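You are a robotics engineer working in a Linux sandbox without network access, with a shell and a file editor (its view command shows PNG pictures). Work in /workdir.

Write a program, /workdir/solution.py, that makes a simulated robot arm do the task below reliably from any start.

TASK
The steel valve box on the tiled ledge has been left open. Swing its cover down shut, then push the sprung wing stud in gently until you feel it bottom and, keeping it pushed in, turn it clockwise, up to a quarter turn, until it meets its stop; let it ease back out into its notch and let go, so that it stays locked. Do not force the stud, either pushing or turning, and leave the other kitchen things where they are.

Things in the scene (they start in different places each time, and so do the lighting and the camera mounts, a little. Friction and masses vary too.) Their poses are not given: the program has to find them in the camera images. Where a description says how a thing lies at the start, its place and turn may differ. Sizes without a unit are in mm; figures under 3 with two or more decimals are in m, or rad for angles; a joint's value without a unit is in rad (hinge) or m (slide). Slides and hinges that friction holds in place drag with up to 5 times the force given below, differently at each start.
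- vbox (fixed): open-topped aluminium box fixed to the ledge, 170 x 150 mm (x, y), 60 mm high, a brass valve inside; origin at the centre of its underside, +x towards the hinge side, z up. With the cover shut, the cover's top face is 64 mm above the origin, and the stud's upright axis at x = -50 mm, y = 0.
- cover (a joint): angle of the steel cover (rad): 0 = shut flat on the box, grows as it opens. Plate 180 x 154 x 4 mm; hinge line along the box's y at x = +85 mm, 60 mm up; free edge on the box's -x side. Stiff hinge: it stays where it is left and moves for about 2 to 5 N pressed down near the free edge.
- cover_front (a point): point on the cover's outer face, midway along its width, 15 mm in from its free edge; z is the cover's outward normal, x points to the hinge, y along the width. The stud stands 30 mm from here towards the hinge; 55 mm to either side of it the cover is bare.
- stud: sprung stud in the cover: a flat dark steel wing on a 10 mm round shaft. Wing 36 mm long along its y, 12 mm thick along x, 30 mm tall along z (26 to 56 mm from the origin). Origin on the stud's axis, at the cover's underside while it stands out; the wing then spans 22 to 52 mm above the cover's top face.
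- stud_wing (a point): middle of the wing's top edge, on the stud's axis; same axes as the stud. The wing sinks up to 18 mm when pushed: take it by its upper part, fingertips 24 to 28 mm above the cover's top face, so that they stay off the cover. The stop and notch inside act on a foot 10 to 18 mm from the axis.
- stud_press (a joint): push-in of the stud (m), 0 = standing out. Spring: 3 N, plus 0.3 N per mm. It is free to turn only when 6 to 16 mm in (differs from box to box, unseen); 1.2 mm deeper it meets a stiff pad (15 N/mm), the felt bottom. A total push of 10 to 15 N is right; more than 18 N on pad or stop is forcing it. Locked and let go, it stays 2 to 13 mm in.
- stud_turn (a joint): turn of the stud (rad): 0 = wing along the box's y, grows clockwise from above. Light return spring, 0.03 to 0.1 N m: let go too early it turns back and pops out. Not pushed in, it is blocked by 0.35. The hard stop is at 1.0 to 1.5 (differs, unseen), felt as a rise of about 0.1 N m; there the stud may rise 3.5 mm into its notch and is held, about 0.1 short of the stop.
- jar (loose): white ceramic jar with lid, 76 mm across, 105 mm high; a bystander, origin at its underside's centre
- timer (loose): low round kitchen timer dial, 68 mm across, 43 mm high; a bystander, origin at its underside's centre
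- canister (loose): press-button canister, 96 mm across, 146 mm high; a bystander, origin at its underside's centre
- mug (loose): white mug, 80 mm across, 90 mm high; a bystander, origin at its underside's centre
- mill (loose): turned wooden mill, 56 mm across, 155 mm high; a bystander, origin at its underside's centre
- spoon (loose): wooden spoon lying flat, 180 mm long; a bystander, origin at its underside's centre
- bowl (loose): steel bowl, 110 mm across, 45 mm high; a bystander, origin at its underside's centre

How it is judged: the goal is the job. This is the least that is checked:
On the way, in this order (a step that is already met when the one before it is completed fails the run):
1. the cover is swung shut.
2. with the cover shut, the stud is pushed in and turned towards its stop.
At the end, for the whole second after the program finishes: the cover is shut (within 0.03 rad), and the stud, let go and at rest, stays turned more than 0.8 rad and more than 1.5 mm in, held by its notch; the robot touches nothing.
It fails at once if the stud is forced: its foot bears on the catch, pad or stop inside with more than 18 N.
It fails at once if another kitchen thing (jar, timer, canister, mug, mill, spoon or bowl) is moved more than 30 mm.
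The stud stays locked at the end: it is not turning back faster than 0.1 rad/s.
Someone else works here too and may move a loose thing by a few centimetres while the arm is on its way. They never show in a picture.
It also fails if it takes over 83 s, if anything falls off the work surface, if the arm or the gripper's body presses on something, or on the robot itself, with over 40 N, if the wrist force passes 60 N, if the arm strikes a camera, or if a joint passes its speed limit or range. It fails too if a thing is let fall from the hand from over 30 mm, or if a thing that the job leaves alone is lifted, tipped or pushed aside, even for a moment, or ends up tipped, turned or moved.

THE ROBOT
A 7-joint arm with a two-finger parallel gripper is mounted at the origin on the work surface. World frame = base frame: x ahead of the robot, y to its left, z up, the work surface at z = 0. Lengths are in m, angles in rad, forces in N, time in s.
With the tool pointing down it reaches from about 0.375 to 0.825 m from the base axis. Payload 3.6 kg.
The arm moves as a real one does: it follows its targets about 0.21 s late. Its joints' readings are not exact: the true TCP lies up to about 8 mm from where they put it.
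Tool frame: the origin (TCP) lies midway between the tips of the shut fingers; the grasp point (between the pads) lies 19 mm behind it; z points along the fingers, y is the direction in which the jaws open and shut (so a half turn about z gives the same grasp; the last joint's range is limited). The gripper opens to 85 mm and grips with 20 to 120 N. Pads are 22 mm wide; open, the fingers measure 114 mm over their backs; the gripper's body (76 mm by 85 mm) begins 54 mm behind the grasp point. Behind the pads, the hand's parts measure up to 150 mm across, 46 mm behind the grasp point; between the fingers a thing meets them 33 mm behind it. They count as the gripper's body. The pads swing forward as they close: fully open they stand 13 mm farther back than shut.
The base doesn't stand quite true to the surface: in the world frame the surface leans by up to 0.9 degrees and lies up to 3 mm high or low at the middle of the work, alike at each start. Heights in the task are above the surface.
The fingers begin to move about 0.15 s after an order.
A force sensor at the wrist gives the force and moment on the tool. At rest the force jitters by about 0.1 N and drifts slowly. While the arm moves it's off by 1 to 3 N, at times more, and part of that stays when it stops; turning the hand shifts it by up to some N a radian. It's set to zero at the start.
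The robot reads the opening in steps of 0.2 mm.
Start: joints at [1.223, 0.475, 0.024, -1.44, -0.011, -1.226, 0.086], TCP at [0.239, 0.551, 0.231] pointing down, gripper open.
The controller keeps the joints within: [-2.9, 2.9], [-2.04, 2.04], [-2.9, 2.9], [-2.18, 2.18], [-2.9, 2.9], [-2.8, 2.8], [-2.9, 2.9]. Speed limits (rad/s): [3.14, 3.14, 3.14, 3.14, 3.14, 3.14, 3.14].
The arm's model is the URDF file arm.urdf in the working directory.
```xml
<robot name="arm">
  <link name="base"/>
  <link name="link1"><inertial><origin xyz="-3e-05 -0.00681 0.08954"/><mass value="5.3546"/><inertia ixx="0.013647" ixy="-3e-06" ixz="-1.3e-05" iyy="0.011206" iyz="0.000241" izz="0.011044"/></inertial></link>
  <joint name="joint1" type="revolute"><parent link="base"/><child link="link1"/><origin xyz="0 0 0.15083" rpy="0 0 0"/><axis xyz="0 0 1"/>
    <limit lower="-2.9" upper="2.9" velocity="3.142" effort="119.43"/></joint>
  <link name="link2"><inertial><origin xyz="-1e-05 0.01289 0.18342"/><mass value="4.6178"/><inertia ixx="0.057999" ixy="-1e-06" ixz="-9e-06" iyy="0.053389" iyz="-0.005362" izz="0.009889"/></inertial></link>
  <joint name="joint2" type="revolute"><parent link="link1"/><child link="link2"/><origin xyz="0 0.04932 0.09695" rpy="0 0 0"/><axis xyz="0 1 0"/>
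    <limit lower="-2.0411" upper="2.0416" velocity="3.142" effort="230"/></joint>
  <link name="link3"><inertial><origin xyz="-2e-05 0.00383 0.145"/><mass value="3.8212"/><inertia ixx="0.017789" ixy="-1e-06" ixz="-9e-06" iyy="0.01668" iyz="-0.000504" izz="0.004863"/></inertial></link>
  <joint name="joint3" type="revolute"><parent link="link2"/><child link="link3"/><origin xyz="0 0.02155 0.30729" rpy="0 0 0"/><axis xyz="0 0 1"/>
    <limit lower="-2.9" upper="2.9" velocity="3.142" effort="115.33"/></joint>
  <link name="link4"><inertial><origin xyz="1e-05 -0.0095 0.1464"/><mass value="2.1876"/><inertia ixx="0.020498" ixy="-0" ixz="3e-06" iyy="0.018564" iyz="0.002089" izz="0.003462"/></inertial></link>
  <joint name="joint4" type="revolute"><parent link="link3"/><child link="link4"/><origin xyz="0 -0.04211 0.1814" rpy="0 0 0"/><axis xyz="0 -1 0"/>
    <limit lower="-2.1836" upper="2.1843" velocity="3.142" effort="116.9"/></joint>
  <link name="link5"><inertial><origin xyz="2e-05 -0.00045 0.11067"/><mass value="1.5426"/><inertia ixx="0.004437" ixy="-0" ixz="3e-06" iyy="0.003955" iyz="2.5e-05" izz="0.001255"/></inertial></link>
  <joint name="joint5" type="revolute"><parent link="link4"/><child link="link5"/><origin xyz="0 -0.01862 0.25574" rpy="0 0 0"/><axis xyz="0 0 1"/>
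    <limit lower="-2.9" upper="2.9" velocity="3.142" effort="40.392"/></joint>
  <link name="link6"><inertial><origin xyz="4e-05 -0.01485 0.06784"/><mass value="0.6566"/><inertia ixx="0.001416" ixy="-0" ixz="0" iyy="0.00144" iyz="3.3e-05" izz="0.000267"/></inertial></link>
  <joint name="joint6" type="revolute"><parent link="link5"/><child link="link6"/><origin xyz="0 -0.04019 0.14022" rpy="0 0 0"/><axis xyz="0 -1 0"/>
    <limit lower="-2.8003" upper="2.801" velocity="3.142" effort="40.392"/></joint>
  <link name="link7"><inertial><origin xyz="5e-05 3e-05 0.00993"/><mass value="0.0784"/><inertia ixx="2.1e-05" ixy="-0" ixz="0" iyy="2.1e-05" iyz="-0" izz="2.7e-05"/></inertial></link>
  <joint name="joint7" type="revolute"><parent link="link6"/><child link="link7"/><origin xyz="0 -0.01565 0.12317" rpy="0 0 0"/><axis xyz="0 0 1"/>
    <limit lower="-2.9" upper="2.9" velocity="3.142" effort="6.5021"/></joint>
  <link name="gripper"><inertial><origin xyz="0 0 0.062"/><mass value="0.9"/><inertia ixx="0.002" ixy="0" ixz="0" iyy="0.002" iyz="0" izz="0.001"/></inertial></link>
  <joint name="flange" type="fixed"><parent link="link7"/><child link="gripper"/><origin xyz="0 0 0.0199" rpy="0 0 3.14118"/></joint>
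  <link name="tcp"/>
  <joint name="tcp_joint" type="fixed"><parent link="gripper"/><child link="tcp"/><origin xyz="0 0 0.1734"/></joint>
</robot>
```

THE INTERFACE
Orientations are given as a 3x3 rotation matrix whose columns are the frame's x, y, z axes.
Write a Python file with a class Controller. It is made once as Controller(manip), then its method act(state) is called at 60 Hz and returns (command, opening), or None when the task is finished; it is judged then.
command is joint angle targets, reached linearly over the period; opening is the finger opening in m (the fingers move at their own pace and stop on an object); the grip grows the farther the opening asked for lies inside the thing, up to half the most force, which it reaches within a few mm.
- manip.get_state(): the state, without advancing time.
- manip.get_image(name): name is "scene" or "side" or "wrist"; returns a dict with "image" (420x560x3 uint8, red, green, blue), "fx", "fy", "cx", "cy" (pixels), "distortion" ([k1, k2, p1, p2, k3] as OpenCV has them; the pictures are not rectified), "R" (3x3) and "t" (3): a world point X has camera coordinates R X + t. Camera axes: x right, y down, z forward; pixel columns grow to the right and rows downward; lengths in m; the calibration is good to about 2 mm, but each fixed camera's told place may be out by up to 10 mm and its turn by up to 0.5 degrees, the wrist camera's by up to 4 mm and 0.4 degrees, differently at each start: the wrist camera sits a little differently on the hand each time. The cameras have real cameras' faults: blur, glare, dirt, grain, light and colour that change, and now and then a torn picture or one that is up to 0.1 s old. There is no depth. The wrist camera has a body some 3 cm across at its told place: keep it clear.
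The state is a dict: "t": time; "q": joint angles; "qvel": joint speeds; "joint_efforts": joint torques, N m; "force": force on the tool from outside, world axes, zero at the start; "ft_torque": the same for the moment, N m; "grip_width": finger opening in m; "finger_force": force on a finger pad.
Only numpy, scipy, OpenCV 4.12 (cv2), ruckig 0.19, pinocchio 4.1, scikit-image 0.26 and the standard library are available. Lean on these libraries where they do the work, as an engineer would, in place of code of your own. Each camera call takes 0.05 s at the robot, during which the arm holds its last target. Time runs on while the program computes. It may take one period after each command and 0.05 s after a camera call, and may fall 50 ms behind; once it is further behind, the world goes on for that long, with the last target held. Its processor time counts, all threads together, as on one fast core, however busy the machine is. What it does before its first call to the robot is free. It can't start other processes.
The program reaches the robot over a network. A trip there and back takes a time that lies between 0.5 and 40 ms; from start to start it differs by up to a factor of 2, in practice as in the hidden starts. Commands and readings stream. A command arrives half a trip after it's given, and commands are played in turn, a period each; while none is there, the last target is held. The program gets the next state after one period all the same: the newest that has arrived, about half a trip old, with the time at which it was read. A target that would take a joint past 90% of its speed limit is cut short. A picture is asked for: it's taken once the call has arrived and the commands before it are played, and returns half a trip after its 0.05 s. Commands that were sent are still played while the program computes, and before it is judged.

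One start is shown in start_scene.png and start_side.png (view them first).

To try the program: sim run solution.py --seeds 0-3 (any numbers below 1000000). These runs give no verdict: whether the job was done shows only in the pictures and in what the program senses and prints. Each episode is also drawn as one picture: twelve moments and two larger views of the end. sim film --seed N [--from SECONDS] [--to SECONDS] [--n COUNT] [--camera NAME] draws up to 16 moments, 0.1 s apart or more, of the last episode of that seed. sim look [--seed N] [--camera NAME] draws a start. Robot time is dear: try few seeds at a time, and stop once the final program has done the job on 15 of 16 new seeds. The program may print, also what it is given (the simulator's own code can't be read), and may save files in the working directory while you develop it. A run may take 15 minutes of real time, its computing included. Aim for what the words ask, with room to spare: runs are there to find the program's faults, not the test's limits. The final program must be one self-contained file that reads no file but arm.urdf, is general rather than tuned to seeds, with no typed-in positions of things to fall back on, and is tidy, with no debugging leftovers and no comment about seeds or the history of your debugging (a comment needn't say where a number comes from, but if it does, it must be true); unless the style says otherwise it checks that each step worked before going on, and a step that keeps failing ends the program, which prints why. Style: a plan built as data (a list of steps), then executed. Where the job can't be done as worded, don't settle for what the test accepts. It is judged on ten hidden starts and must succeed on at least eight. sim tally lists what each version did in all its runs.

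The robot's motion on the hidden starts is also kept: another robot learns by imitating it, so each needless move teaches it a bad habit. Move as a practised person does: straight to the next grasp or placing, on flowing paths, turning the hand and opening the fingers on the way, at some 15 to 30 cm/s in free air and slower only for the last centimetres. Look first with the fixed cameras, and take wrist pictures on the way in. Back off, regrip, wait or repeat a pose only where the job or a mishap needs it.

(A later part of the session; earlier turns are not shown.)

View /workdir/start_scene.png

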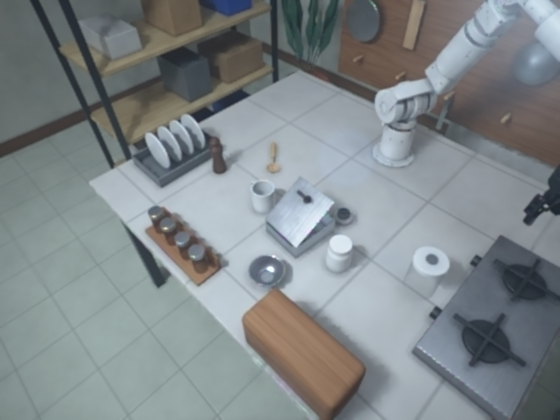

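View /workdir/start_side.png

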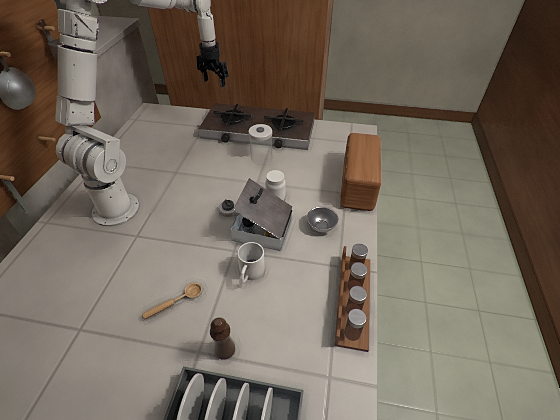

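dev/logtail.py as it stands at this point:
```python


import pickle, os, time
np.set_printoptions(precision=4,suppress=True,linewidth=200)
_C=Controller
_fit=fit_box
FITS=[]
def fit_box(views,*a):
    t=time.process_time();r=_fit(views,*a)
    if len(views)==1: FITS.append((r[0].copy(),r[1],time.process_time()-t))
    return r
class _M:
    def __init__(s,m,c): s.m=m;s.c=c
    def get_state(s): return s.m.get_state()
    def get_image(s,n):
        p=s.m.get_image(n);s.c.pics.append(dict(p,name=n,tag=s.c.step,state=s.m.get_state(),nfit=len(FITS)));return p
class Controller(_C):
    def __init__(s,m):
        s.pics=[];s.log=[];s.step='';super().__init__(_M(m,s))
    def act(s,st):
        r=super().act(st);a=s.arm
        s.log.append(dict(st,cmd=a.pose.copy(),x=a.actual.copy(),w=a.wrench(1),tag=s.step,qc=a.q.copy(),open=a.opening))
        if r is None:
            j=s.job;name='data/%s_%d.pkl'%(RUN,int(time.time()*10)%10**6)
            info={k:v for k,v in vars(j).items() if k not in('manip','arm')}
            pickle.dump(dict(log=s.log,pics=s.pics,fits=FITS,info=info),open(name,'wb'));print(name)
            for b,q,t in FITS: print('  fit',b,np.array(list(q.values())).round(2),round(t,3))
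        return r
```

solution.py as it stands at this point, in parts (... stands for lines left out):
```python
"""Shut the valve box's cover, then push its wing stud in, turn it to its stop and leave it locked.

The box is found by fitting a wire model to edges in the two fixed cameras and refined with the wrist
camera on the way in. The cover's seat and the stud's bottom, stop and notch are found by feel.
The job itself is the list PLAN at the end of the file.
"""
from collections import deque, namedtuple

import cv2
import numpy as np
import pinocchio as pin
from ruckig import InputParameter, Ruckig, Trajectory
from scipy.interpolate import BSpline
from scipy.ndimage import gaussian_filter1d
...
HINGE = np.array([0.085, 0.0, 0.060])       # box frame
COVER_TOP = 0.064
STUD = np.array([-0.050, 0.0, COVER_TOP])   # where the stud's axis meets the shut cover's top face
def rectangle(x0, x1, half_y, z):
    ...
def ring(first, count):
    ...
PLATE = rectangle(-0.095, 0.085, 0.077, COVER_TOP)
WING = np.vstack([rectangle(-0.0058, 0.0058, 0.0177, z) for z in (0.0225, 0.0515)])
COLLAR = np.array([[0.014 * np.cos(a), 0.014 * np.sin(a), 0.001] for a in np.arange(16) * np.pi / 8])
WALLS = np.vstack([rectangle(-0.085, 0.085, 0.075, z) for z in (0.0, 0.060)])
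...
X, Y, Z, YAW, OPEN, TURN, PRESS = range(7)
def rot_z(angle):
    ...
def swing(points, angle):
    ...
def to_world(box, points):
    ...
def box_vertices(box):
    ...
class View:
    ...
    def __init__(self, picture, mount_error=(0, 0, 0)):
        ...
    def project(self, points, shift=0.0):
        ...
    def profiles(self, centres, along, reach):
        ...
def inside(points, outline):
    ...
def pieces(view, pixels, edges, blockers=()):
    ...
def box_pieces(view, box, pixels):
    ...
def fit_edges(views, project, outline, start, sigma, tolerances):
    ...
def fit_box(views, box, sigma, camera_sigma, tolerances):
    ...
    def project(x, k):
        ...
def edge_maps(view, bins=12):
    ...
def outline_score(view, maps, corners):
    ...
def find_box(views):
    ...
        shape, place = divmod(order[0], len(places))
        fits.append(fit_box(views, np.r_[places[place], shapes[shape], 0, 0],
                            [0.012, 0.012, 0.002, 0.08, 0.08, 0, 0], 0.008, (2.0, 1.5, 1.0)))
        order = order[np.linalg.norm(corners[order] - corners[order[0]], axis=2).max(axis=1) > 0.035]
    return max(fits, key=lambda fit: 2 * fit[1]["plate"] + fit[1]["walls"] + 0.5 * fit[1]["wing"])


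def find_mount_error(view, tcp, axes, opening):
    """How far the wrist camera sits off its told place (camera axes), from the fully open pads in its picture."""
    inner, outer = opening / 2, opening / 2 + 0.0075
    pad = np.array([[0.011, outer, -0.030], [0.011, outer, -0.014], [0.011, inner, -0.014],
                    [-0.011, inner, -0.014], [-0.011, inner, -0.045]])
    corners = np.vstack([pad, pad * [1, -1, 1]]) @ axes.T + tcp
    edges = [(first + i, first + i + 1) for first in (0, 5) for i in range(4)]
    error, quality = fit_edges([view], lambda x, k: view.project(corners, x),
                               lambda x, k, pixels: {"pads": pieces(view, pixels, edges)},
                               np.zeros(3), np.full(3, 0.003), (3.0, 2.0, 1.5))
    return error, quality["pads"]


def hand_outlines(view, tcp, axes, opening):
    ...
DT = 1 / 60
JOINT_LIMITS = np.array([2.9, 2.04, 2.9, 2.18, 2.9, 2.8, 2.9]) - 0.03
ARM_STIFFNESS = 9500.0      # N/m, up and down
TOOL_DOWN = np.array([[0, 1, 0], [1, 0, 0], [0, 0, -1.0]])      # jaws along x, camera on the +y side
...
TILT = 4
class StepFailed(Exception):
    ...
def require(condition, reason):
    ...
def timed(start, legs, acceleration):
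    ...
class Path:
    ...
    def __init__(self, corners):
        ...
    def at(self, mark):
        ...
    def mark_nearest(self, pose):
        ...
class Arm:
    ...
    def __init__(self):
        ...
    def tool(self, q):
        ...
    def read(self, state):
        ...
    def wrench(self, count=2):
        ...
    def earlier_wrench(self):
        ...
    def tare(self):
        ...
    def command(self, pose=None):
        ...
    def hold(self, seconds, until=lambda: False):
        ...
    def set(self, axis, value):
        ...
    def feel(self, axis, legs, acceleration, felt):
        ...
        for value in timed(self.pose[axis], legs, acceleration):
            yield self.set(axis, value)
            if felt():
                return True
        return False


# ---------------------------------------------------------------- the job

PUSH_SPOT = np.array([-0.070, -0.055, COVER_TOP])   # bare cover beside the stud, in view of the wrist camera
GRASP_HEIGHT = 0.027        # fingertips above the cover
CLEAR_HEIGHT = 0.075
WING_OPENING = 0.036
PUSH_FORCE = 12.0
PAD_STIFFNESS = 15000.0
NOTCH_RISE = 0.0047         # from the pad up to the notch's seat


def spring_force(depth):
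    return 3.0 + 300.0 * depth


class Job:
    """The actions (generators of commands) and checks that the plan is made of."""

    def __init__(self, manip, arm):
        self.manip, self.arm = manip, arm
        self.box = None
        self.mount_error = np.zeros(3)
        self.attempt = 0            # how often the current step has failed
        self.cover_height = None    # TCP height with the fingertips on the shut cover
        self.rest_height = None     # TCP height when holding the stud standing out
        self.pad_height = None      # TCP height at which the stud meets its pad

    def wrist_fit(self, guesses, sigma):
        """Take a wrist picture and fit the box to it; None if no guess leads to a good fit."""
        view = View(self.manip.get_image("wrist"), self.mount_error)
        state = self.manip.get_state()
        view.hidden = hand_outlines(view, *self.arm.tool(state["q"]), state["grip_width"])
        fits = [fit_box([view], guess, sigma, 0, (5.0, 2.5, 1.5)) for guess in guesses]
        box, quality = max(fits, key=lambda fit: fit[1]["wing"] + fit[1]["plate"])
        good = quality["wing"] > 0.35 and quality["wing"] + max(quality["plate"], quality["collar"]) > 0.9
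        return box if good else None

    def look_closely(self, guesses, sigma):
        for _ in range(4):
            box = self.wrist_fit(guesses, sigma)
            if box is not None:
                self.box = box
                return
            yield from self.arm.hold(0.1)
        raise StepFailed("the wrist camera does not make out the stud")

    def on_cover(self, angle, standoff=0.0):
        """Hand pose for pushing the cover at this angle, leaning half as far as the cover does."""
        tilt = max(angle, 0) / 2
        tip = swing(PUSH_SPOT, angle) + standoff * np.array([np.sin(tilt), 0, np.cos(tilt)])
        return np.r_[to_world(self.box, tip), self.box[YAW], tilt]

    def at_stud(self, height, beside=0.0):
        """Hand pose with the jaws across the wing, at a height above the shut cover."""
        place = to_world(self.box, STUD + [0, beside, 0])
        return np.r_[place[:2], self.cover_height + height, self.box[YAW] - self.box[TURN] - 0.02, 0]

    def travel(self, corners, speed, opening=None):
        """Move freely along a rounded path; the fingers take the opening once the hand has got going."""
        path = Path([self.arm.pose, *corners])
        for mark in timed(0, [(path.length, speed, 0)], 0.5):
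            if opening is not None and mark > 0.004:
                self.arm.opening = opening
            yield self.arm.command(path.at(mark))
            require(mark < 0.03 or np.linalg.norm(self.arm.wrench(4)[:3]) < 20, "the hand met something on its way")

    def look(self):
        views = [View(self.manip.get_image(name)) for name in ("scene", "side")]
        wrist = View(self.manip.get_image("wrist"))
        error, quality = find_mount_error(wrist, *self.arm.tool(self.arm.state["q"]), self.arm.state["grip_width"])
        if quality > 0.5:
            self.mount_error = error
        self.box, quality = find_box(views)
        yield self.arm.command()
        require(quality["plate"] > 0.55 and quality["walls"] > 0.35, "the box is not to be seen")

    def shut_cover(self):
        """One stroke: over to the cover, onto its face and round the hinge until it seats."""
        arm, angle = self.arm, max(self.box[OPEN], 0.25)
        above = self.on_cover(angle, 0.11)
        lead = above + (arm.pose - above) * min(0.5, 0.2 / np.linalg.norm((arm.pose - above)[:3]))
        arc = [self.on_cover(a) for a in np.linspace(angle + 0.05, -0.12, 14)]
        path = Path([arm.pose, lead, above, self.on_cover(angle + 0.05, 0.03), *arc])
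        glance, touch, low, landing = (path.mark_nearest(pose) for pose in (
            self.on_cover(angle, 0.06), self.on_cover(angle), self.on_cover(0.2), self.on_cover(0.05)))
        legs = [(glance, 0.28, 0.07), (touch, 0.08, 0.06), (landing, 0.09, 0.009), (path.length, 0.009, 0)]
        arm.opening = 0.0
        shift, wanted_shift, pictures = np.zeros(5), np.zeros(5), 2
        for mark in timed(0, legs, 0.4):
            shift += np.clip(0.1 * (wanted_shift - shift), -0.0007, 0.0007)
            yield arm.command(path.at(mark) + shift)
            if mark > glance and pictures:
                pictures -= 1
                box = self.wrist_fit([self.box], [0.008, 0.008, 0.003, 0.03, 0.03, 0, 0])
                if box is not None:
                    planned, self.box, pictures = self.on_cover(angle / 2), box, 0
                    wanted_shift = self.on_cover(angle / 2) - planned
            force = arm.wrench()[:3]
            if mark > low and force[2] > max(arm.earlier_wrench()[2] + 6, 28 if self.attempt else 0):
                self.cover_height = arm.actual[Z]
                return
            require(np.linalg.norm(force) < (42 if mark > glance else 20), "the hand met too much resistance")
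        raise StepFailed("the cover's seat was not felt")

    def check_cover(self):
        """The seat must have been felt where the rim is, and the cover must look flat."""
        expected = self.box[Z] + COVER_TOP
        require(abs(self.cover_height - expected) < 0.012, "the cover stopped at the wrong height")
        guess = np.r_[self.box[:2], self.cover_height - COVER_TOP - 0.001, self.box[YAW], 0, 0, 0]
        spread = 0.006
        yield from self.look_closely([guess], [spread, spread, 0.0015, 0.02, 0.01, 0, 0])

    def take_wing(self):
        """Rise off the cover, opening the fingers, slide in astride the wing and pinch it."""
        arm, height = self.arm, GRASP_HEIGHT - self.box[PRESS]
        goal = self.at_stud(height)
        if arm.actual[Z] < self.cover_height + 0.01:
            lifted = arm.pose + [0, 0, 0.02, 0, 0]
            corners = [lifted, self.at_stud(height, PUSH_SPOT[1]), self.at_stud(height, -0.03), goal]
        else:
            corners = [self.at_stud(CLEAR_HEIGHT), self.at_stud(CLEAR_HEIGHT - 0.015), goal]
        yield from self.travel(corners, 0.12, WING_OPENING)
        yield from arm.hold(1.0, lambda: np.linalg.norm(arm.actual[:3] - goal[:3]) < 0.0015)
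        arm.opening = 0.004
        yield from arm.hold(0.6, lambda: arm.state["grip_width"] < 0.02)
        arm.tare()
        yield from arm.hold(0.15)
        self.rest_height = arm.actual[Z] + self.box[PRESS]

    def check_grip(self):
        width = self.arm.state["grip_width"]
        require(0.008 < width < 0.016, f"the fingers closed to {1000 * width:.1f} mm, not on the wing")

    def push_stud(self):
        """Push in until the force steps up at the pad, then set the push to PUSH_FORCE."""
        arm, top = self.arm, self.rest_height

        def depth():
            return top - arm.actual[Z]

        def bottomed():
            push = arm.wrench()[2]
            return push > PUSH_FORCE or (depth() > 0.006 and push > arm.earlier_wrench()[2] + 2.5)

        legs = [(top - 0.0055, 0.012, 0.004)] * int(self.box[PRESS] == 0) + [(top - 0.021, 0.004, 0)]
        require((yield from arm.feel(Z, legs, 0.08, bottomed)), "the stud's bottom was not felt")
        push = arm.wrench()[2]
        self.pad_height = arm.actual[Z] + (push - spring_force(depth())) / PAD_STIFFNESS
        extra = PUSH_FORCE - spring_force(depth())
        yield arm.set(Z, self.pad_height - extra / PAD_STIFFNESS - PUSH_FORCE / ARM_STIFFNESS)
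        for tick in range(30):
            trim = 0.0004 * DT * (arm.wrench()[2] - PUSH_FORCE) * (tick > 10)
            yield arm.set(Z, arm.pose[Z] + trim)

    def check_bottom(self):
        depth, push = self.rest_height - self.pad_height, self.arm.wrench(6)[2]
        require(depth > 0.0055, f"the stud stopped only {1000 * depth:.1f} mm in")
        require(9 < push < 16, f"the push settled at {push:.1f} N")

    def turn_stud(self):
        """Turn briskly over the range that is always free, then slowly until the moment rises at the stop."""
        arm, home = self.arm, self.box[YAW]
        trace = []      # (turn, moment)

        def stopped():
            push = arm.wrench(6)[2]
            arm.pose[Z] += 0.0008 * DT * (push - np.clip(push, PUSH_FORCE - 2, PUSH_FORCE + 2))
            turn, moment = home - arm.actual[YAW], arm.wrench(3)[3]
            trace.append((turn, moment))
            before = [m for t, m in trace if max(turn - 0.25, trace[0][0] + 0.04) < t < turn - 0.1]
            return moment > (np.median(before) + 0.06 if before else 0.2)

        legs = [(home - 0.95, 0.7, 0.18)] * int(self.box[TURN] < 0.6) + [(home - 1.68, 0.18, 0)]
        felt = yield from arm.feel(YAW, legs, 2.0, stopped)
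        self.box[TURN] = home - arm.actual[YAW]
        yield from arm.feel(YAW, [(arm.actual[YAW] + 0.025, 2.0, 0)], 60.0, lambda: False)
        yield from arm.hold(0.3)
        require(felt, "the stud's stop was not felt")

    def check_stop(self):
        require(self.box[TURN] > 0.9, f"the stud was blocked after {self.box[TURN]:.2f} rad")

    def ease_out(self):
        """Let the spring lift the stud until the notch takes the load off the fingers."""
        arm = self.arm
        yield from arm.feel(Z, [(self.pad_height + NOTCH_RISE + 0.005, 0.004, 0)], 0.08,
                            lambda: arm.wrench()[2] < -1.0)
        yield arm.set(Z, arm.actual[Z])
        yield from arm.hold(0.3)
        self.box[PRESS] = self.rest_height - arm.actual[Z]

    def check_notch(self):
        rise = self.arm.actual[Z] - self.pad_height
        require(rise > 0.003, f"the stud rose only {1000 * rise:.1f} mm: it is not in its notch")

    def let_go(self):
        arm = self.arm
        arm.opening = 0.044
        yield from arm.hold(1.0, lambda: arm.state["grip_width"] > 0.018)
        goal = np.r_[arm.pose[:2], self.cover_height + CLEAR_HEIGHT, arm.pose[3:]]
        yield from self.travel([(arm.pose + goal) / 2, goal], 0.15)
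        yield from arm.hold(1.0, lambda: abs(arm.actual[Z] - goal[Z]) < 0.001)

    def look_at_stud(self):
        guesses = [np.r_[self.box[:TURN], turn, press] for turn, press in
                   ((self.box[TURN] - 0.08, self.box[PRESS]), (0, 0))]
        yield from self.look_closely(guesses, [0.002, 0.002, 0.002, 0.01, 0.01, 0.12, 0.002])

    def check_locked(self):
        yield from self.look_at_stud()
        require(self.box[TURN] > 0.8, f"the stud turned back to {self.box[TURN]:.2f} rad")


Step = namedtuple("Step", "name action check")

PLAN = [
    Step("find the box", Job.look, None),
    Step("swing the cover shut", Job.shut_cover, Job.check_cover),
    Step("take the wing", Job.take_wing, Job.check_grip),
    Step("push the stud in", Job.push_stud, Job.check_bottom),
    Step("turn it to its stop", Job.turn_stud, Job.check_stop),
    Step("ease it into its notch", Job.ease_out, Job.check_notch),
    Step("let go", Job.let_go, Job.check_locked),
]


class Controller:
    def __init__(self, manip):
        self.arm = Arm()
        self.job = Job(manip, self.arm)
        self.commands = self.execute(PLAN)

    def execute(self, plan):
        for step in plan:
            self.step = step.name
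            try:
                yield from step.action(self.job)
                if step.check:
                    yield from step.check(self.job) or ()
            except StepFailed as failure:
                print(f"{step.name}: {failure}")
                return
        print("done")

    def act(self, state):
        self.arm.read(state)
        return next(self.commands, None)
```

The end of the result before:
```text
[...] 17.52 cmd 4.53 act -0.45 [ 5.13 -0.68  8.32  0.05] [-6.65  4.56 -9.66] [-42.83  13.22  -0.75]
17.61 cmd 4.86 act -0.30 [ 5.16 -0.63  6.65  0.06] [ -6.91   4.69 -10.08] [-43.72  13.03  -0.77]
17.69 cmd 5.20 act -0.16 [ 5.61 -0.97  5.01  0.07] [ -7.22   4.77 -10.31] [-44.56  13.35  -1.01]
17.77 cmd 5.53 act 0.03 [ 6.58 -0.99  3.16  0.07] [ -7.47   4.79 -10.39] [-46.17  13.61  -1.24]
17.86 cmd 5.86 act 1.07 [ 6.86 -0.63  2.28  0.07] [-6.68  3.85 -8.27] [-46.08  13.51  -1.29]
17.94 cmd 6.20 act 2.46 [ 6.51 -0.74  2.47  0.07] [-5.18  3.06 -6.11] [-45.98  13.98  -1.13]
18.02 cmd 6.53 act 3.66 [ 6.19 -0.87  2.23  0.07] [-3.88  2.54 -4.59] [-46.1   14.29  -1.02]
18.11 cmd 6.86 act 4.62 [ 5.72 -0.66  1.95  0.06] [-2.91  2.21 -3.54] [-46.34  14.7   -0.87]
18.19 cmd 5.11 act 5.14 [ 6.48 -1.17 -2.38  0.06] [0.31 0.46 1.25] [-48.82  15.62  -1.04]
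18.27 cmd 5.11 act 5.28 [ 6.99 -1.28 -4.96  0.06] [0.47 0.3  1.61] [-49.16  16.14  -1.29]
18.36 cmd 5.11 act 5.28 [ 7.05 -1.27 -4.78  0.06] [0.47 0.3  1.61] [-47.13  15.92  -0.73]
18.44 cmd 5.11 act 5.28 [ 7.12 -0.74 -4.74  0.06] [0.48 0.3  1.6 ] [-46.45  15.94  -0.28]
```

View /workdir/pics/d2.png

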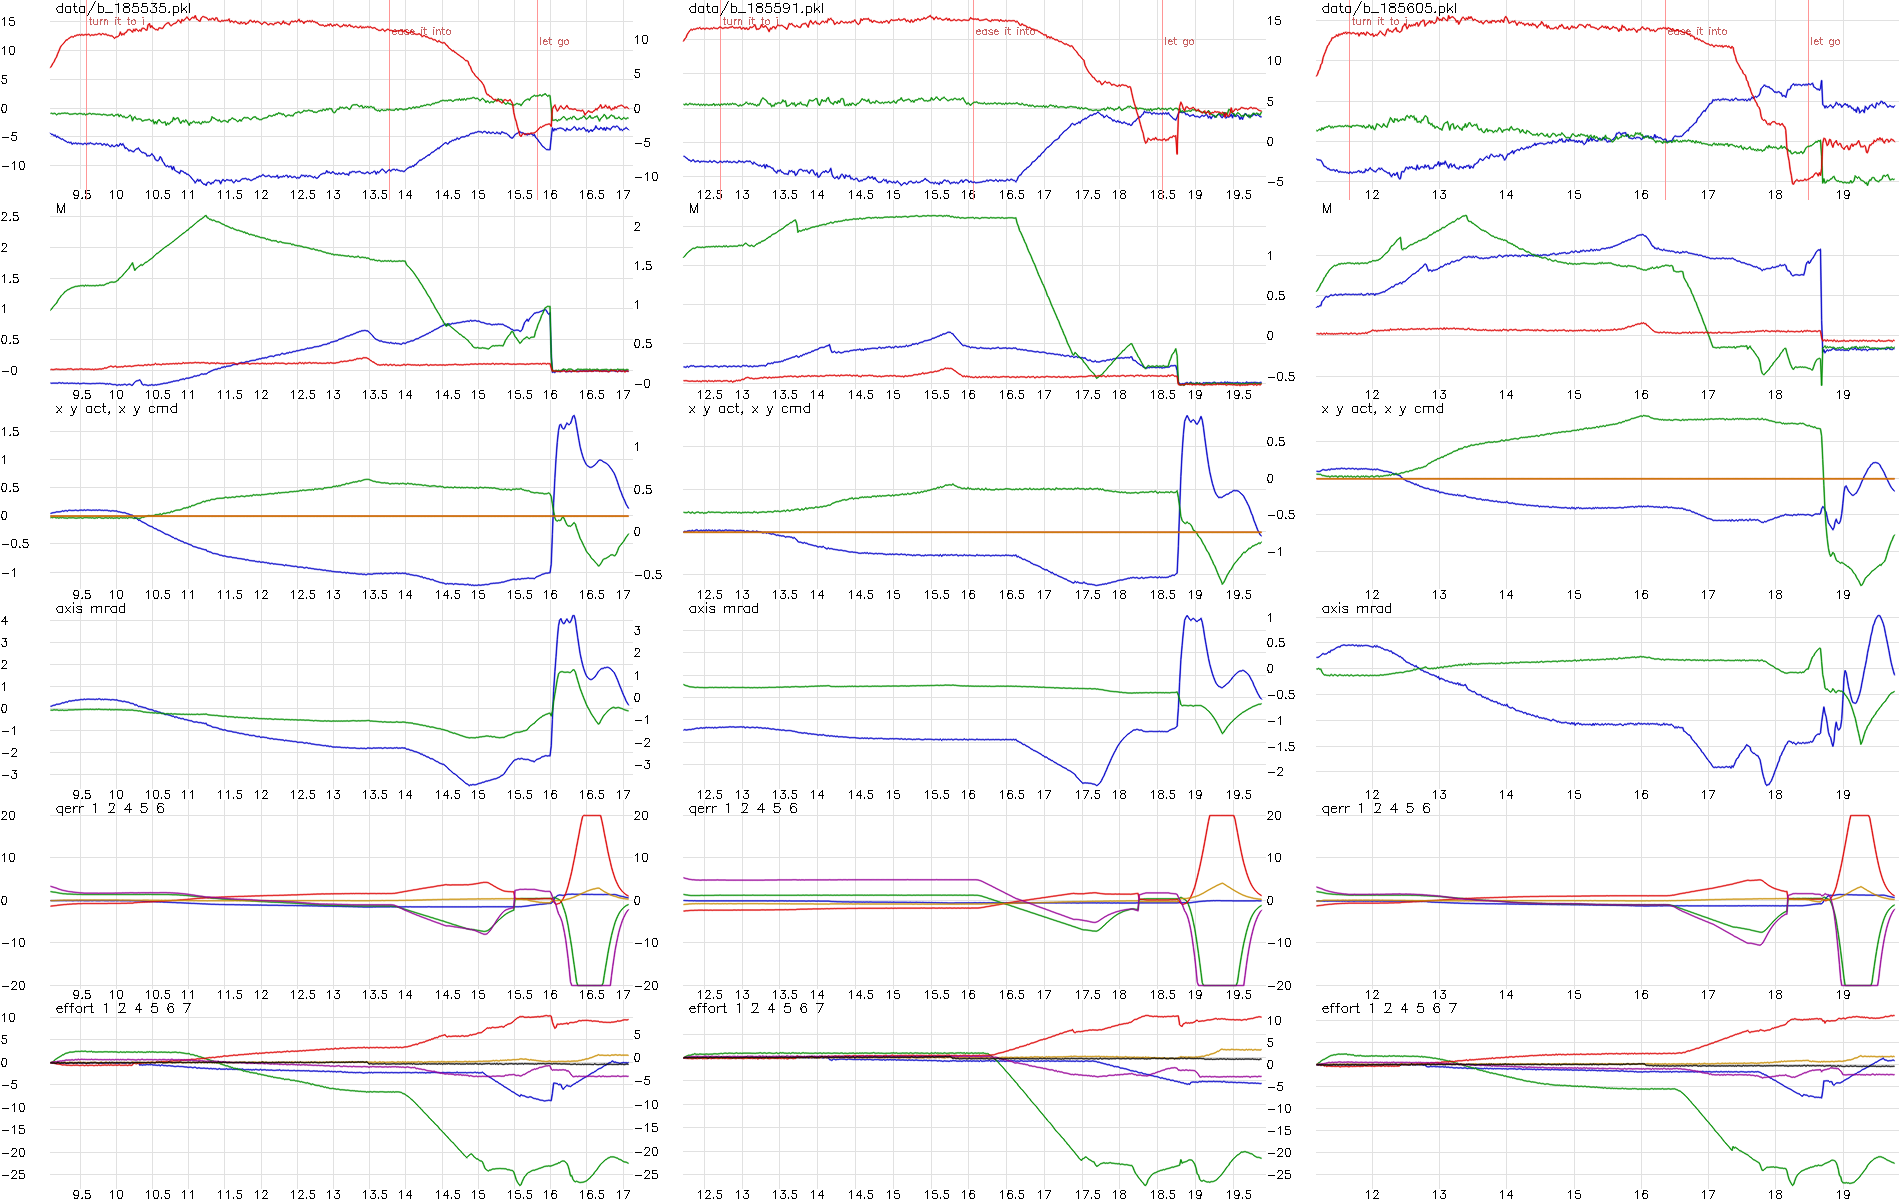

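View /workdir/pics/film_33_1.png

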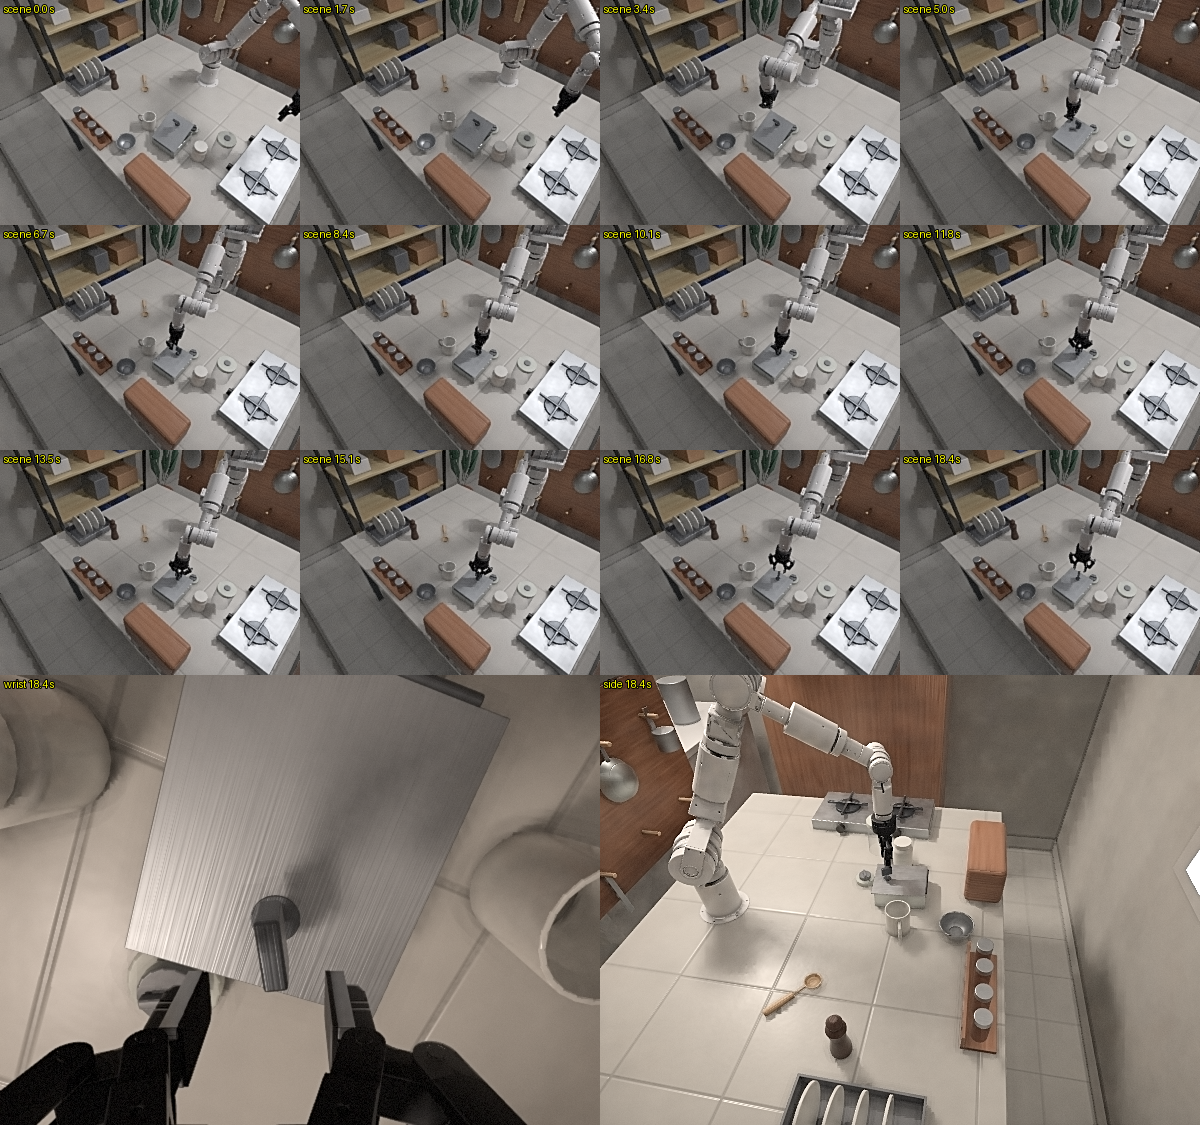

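```bash
cd /workdir; python3 - <<'E'
s=open('solution.py').read()
a=s.index('def find_mount_error');b=s.index('    corners = np.vstack([pad,')
s=s[:a]+'''def find_mount_error(view, tcp, axes, opening):
    """How far the wrist camera sits off its told place (camera axes), from the fully open pads in its picture."""
    near, far, inner, outer, tip = 0.012, -0.010, opening / 2, opening / 2 + 0.0075, -0.014     # tool frame
    pad = np.array([[near, outer, -0.030], [near, outer, tip], [near, inner, tip],
                    [far, inner, tip], [far, inner, -0.045]])
'''+s[b:]
a=s.index('# ---------------------------------------------------------------- the job')
s=s[:a]+'''# ---------------------------------------------------------------- the job

PUSH_SPOT = np.array([-0.070, -0.055, COVER_TOP])   # bare cover beside the stud, which the wrist camera then sees
GRASP_HEIGHT = 0.0265       # fingertips above the cover when taking the wing
CLEAR_HEIGHT = 0.075        # fingertips above the cover when clear of the wing
WING_OPENING = 0.036
PUSH_FORCE = 11.5
PAD_STIFFNESS = 15000.0
NOTCH_RISE = 0.0047         # from the pad up to the notch's seat
STOP_MOMENT = 0.055         # rise in moment taken as the stop; the arm's lag brings it to about 0.1
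TRIES = 3


class Job:
    """The actions, checks and recoveries that the plan is made of. Those that take time yield commands."""

    def __init__(self, manip, arm):
        self.manip, self.arm = manip, arm
        self.box = None
        self.mount_error = np.zeros(3)
        self.seat_force = 0.0       # least force that counts as the cover seating
        self.cover_height = None    # TCP height with the fingertips on the shut cover
        self.rest_height = None     # TCP height when holding the stud standing out
        self.pad_height = None      # TCP height at which the stud meets its pad

    # -- helpers

    def wrist_fit(self, guesses, sigma, needed=()):
        """Fit the box to a new wrist picture. Keeps the fit if two parts, and all needed ones, show well."""
        view = View(self.manip.get_image("wrist"), self.mount_error)
        state = self.manip.get_state()
        view.hidden = hand_outlines(view, *self.arm.tool(state["q"]), state["grip_width"])
        fits = [fit_box([view], guess, sigma, 0, (5.0, 2.5, 1.5)) for guess in guesses]
        box, quality = max(fits, key=lambda fit: fit[1]["plate"] + fit[1]["wing"] + 0.5 * fit[1]["collar"])
        shown = {part for part in ("plate", "wing", "collar") if quality[part] > 0.45}
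        good = len(shown) >= 2 and shown.issuperset(needed)
        if good:
            self.box = box
        return good

    def look_closely(self, guesses, sigma, needed=()):
        for _ in range(4):
            if self.wrist_fit(guesses, sigma, needed):
                return
            yield from self.arm.hold(0.1)
        raise StepFailed("the wrist camera does not make out the cover and stud")

    def look_at_stud(self):
        """Find the stud's turn and depth: about as last held, or sprung back."""
        turn, press = max(self.box[TURN] - 0.1, 0), self.box[PRESS]
        guesses = [np.r_[self.box[:TURN], stud] for stud in ((turn, press), (0, 0))]
        yield from self.look_closely(guesses, [0.002, 0.002, 0.002, 0.01, 0.01, 0.12, 0.002], ["wing"])
        if self.box[TURN] < 0.2:
            self.box[TURN:] = 0

    def on_cover(self, angle, standoff=0.0):
        """Hand pose for pushing the cover at this angle, leaning half as far as the cover does."""
        tilt = max(angle, 0) / 2
        tip = swing(PUSH_SPOT, angle) + standoff * np.array([np.sin(tilt), 0, np.cos(tilt)])
        return np.r_[to_world(self.box, tip), self.box[YAW], tilt]

    def at_stud(self, height, beside=0.0):
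        """Hand pose with the jaws across the wing, a shade clockwise so as not to wring it against its rest."""
        place = to_world(self.box, STUD + [0, beside, 0])
        return np.r_[place[:2], self.cover_height + height, self.box[YAW] - self.box[TURN] - 0.02, 0]

    def travel(self, corners, speed, opening=None):
        """Move along a rounded path and arrive; the fingers take the opening once the hand has got going."""
        arm = self.arm
        path = Path([arm.pose, *corners])
        for mark in timed(0, [(path.length, speed, 0)], 0.5):
            if opening is not None and mark > 0.004:
                arm.opening = opening
            yield arm.command(path.at(mark))
            require(mark < 0.035 or np.linalg.norm(arm.wrench(4)[:3]) < 20, "the hand met something on its way")
        yield from arm.hold(1.0, lambda: np.linalg.norm(arm.actual[:3] - arm.pose[:3]) < 0.0015)

    # -- the box and its cover

    def look(self):
        """Find the box with the fixed cameras, and the wrist camera's true place from the open fingers."""
        arm = self.arm
        views = [View(self.manip.get_image(name)) for name in ("scene", "side")]
        for _ in range(3):
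            error, quality = find_mount_error(View(self.manip.get_image("wrist")), *arm.tool(arm.state["q"]),
                                              arm.state["grip_width"])
            if quality > 0.6:
                self.mount_error = error
                break
        self.box, quality = find_box(views)
        yield arm.command()
        require(quality["plate"] > 0.55 and quality["walls"] > 0.35, "the fixed cameras do not show the box")

    def shut_cover(self):
        """One stroke: over to the cover, onto its face and round the hinge until it seats."""
        arm, angle = self.arm, max(self.box[OPEN], 0.3)
        above = self.on_cover(angle, 0.11)
        lead = above + (arm.pose - above) * 0.2 / max(0.4, np.linalg.norm((arm.pose - above)[:3]))
        arc = [self.on_cover(a) for a in np.linspace(angle + 0.05, -0.12, 14)]
        path = Path([arm.pose, lead, above, self.on_cover(angle + 0.05, 0.03), *arc])
        glance, touch, low, landing = (path.mark_nearest(pose) for pose in (
            self.on_cover(angle, 0.06), self.on_cover(angle), self.on_cover(0.15), self.on_cover(0.058)))
        legs = [(glance, 0.27, 0.07), (touch, 0.08, 0.06), (landing, 0.09, 0.009), (path.length, 0.009, 0)]
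        arm.opening = 0.0
        shift, correction = np.zeros(5), None
        for mark in timed(0, legs, 0.4):
            if correction is not None:
                shift += np.clip(0.1 * (correction - shift), -0.0007, 0.0007)
            yield arm.command(path.at(mark) + shift)
            if mark > glance and correction is None:
                planned, level = self.on_cover(angle / 2), self.box[Z]
                yield from self.look_closely([self.box], [0.008, 0.008, 0.003, 0.03, 0.04, 0, 0])
                self.box[Z] = max(self.box[Z], level)       # a late picture makes the box look too low
                correction = self.on_cover(angle / 2) - planned
            force = arm.wrench()[:3]
            if mark > low and force[2] > max(arm.earlier_wrench()[2] + 6, self.seat_force):
                self.cover_height = arm.actual[Z]
                yield arm.set(Z, self.cover_height - 0.001)
                return
            require(np.linalg.norm(force) < (42 if mark > glance else 20), "the hand met too much resistance")
        raise StepFailed("the cover's seat was not felt")

    def check_cover(self):
        """The seat must have been felt at the rim's height, with the cover seen lying flat under the fingers."""
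        level = self.cover_height - COVER_TOP
        require(abs(level - self.box[Z]) < 0.009, "the cover did not stop at the height of the rim")
        guess = np.r_[self.box[:2], level - 0.001, self.box[YAW], 0, 0, 0]
        yield from self.look_closely([guess], [0.004, 0.004, 0.0015, 0.015, 0.01, 0, 0])
        require(abs(self.box[OPEN]) < 0.03, "the cover is seen ajar")

    def leave_cover(self):
        """Back off, see how far the cover is still open, and press harder next time."""
        angle = float(np.clip(2 * self.arm.pose[TILT], 0, self.box[OPEN]))
        goal = self.arm.pose.copy()
        goal[Z] = max(goal[Z] + 0.02, self.on_cover(max(angle, 0.3), 0.12)[Z])
        yield from self.travel([(self.arm.pose + goal) / 2, goal], 0.15)
        guesses = [np.r_[self.box[:OPEN], a, 0, 0] for a in np.arange(0, 1.2, 0.12)]
        yield from self.look_closely(guesses, [0.01, 0.01, 0.003, 0.04, 0.05, 0, 0])
        self.seat_force = 28.0

    # -- the stud

    def take_wing(self):
        """Open the fingers on the way, bring them astride the wing and pinch it."""
        arm, height = self.arm, GRASP_HEIGHT - self.box[PRESS]
        if arm.actual[Z] < self.cover_height + 0.01:    # from the cover beside it: up, then in from its end
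            way = [arm.pose + [0, 0, 0.02, 0, 0], self.at_stud(height, PUSH_SPOT[1]), self.at_stud(height, -0.03)]
        else:
            way = [self.at_stud(CLEAR_HEIGHT), self.at_stud(CLEAR_HEIGHT - 0.015)]
        yield from self.travel([*way, self.at_stud(height)], 0.12, WING_OPENING)
        arm.opening = 0.004
        yield from arm.hold(0.6, lambda: arm.state["grip_width"] < 0.02)
        arm.tare()
        yield from arm.hold(0.15)
        self.rest_height = arm.actual[Z] + self.box[PRESS]

    def check_grip(self):
        width = self.arm.state["grip_width"]
        require(0.008 < width < 0.015, f"the fingers closed to {1000 * width:.1f} mm, not on the wing")

    def push_stud(self):
        """Push in until the force steps up at the pad, then bring the push to PUSH_FORCE."""
        arm, top = self.arm, self.rest_height

        def bottomed():
            push, deep = arm.wrench()[2], top - arm.actual[Z] > 0.006
            return push > PUSH_FORCE or (deep and push > arm.earlier_wrench()[2] + 2.5)

        legs = [(top - 0.021, 0.0045, 0)]
        if not self.box[PRESS]:
            legs.insert(0, (top - 0.005, 0.012, 0.0045))
        require((yield from arm.feel(Z, legs, 0.08, bottomed)), "the stud's bottom was not felt")
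        spring = arm.earlier_wrench()[2]
        self.pad_height = arm.actual[Z] + (arm.wrench()[2] - spring) / PAD_STIFFNESS
        yield arm.set(Z, self.pad_height - (PUSH_FORCE - spring) / PAD_STIFFNESS - PUSH_FORCE / ARM_STIFFNESS)
        yield from arm.hold(0.3, lambda: arm.wrench()[2] > PUSH_FORCE - 0.5)
        yield from arm.feel(Z, [(arm.pose[Z] - 0.001, 0.001, 0)], 0.08, lambda: arm.wrench()[2] > PUSH_FORCE - 1)

    def check_bottom(self):
        depth, push = self.rest_height - self.pad_height, self.arm.wrench()[2]
        require(depth > 0.0055, f"the stud stopped only {1000 * depth:.1f} mm in")
        require(9.5 < push < 16, f"the push came to {push:.1f} N")

    def turn_stud(self):
        """Turn briskly over the range that is always free, then slowly until the moment rises at the stop."""
        arm, home, trace = self.arm, self.box[YAW], []
        lowest = arm.pose[Z] - 0.0005
        highest = self.pad_height + 0.0008      # still short of the catch

        def stopped():
            turn, moment, push = home - arm.actual[YAW], arm.wrench(3)[3], arm.wrench(6)[2]
            require(push < 19, f"the push rose to {push:.1f} N")
            excess = push - np.clip(push, PUSH_FORCE - 1, PUSH_FORCE + 2)
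            arm.pose[Z] = np.clip(arm.pose[Z] + 0.001 * DT * excess, lowest, highest)
            trace.append((turn, moment))
            before = [m for t, m in trace if max(turn - 0.25, trace[0][0] + 0.04) < t < turn - 0.1]
            return moment > (np.median(before) + STOP_MOMENT if before else 0.2)

        legs = [(home - 1.68, 0.2, 0)]
        if self.box[TURN] < 0.6:
            legs.insert(0, (home - 0.95, 0.7, 0.2))
        felt = yield from arm.feel(YAW, legs, 2.0, stopped)
        self.box[TURN] = home - arm.actual[YAW]
        require(felt, "the stud's stop was not felt")
        yield arm.set(YAW, arm.pose[YAW] + 0.5 * np.clip(arm.actual[YAW] + 0.02 - arm.pose[YAW], 0, 0.12))
        yield arm.set(YAW, arm.pose[YAW] + np.clip(home - self.box[TURN] + 0.02 - arm.pose[YAW], 0, 0.06))

    def check_stop(self):
        require(self.box[TURN] > 0.9, f"the stud was blocked after {self.box[TURN]:.2f} rad")

    def ease_out(self):
        """Let the spring lift the stud into its notch, without pulling on it."""
        arm = self.arm

        def risen(height):
            return arm.actual[Z] > self.pad_height + height or arm.wrench()[2] < -1.5

        # The joints' friction holds the hand until its target is some millimetres ahead.
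        yield from arm.feel(Z, [(self.pad_height + 0.010, 0.006, 0)], 0.08, lambda: risen(0.002))
        if arm.wrench()[2] > -1.5:
            yield arm.set(Z, self.pad_height + NOTCH_RISE)
            yield from arm.hold(0.6, lambda: risen(NOTCH_RISE - 0.0005))
        if arm.wrench()[2] < -1.5:
            yield arm.set(Z, arm.actual[Z])
        self.box[PRESS] = self.rest_height - arm.actual[Z]

    def check_notch(self):
        rise = self.arm.actual[Z] - self.pad_height
        require(rise > 0.0028, f"the stud rose only {1000 * rise:.1f} mm, so it is not in its notch")

    def let_go(self):
        """Loosen the fingers gently, so that the wing settles with them, then open them and rise clear."""
        arm = self.arm
        for opening in np.linspace(0.009, 0.015, 24):
            arm.opening = max(arm.opening, opening)
            yield arm.command()
        arm.opening = 0.046
        yield from arm.hold(1.0, lambda: arm.state["grip_width"] > 0.014)
        goal = arm.pose.copy()
        goal[Z] = max(self.cover_height + CLEAR_HEIGHT, goal[Z] + 0.002)
        yield from self.travel([(arm.pose + goal) / 2, goal], 0.15)

    def check_locked(self):
        yield from self.look_at_stud()
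        require(self.box[TURN] > 0.8, f"the stud turned back to {self.box[TURN]:.2f} rad")

    def leave_stud(self):
        yield from self.let_go()
        yield from self.look_at_stud()


# After a failed action or check, `recover` is run and the plan goes on from the step named in `resume`.
Step = namedtuple("Step", "name action check recover resume")

PLAN = [
    Step("find the box", Job.look, None, None, "find the box"),
    Step("shut the cover", Job.shut_cover, Job.check_cover, Job.leave_cover, "shut the cover"),
    Step("take the wing", Job.take_wing, Job.check_grip, Job.leave_stud, "take the wing"),
    Step("push the stud in", Job.push_stud, Job.check_bottom, Job.leave_stud, "take the wing"),
    Step("turn it to its stop", Job.turn_stud, Job.check_stop, Job.leave_stud, "take the wing"),
    Step("ease it into its notch", Job.ease_out, Job.check_notch, Job.leave_stud, "take the wing"),
    Step("let go", Job.let_go, Job.check_locked, Job.look_at_stud, "take the wing"),
]


class Controller:
    def __init__(self, manip):
        self.arm = Arm()
        self.job = Job(manip, self.arm)
        self.step = None
        self.commands = self.execute(PLAN)

    def perform(self, *routines):
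        """Run routines of the job in turn. Returns the reason if one fails."""
        try:
            for routine in filter(None, routines):
                yield from routine(self.job) or ()
        except StepFailed as failure:
            return str(failure)
        return None

    def execute(self, plan):
        names, failures, index = [step.name for step in plan], Counter(), 0
        while index < len(plan):
            self.step = step = plan[index]
            reason = yield from self.perform(step.action, step.check)
            if reason is None:
                index += 1
                continue
            print(f"Step '{step.name}' failed: {reason}.")
            failures[step.resume] += 1
            trouble = yield from self.perform(step.recover)
            if trouble or failures[step.resume] == TRIES:
                print(f"Giving up at '{step.name}': {trouble or reason}.")
                return
            index = names.index(step.resume)
        print(f"Done: the cover is shut and the stud is locked at {self.job.box[TURN]:.2f} rad.")

    def act(self, state):
        self.arm.read(state)
        return next(self.commands, None)
'''
s=s.replace("from collections import deque","from collections import Counter, deque")
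s=s.replace('''        yield arm.set(YAW, arm.pose[YAW] + 0.5 * np.clip(arm.actual[YAW] + 0.02 - arm.pose[YAW], 0, 0.12))
        yield arm.set(YAW, arm.pose[YAW] + np.clip(home - self.box[TURN] + 0.02 - arm.pose[YAW], 0, 0.06))
''','''        for yaw in np.linspace(arm.pose[YAW], arm.actual[YAW] + 0.02, 5)[1:]:   # take the load off the stop
            yield arm.set(YAW, yaw)
''')
open('solution.py','w').write(s)
l=open('dev/logtail.py').read().replace("s.c.step,","s.c.step.name,").replace("tag=s.step,","tag=s.step.name,")
open('dev/logtail.py','w').write(l)
E
cat > dev/reach.py <<'E'
import sys;sys.path.insert(0,'.')
from solution import *
import itertools
np.set_printoptions(precision=2,suppress=True)
q0=np.array([1.2265,0.4755,0.0264,-1.4437,-0.0082,-1.224,0.0863]);worst=np.zeros(7);sp=0
for x,y,yaw,th in itertools.product((.44,.66),(-.22,.22),(-.8,0,.8),(.3,1.0)):
    a=Arm();st=dict(q=q0,force=np.zeros(3),ft_torque=np.zeros(3));a.read(st);j=Job(None,a);j.box=np.array([x,y,0,yaw,th,0,0]);j.look_closely=lambda *k:iter(())
    Q=[];r=9
    try:
        for q,o in j.shut_cover(): Q.append(q);r=min(r,np.hypot(*a.pose[:2]))
    except StepFailed as e:
        if 'reach' in str(e): print(x,y,yaw,th,e,a.q,a.pose)
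    Q=np.array(Q);worst=np.maximum(worst,abs(Q).max(0));sp=max(sp,abs(np.diff(Q,axis=0)).max()*60)
print(worst,sp)
E
python3 dev/reach.py
```

```text
0.44 -0.22 -0.8 0.3 pose out of reach [-0.45  0.37  0.03 -2.15 -0.01 -0.63 -1.18] [ 0.35 -0.21  0.07 -0.8   0.01]
0.44 -0.22 -0.8 1.0 pose out of reach [-0.45  0.37  0.03 -2.15 -0.01 -0.63 -1.19] [ 0.35 -0.21  0.06 -0.8   0.01]
0.44 -0.22 0.8 0.3 pose out of reach [-0.55  0.54  0.03 -1.84 -0.04 -0.77 -2.87] [ 0.43 -0.31  0.07  0.8   0.01]
0.44 -0.22 0.8 1.0 pose out of reach [-0.55  0.54  0.03 -1.84 -0.04 -0.77 -2.87] [ 0.43 -0.31  0.06  0.8   0.01]
0.44 0.22 0 0.3 pose out of reach [ 0.5   0.36  0.03 -2.15 -0.   -0.65 -1.04] [0.37 0.17 0.07 0.   0.02]
0.44 0.22 0 1.0 pose out of reach [ 0.5   0.36  0.03 -2.15 -0.   -0.65 -1.04] [0.37 0.17 0.07 0.   0.02]
0.66 -0.22 -0.8 1.0 pose out of reach [-0.4   1.12  0.03 -0.15  0.21 -2.3  -1.07] [ 0.64 -0.26  0.28 -0.78  0.48]
0.66 -0.22 0 1.0 pose out of reach [-0.18  1.12  0.03 -0.19 -0.1  -2.28 -1.74] [ 0.66 -0.18  0.28 -0.04  0.44]
0.66 -0.22 0.8 1.0 pose out of reach [-0.05  1.14  0.03 -0.19 -0.42 -2.12 -2.52] [ 0.71 -0.18  0.28  0.74  0.48]
0.66 0.22 0 1.0 pose out of reach [ 0.3   1.16  0.03 -0.07  0.17 -2.33 -1.12] [ 0.67  0.21  0.28 -0.04  0.45]
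0.66 0.22 0.8 1.0 pose out of reach [ 0.5   1.11  0.03 -0.19 -0.05 -2.24 -1.63] [0.64 0.29 0.28 0.56 0.4 ]
[1.23 1.16 0.03 2.15 0.44 2.33 2.87] 4.792993531929234
```

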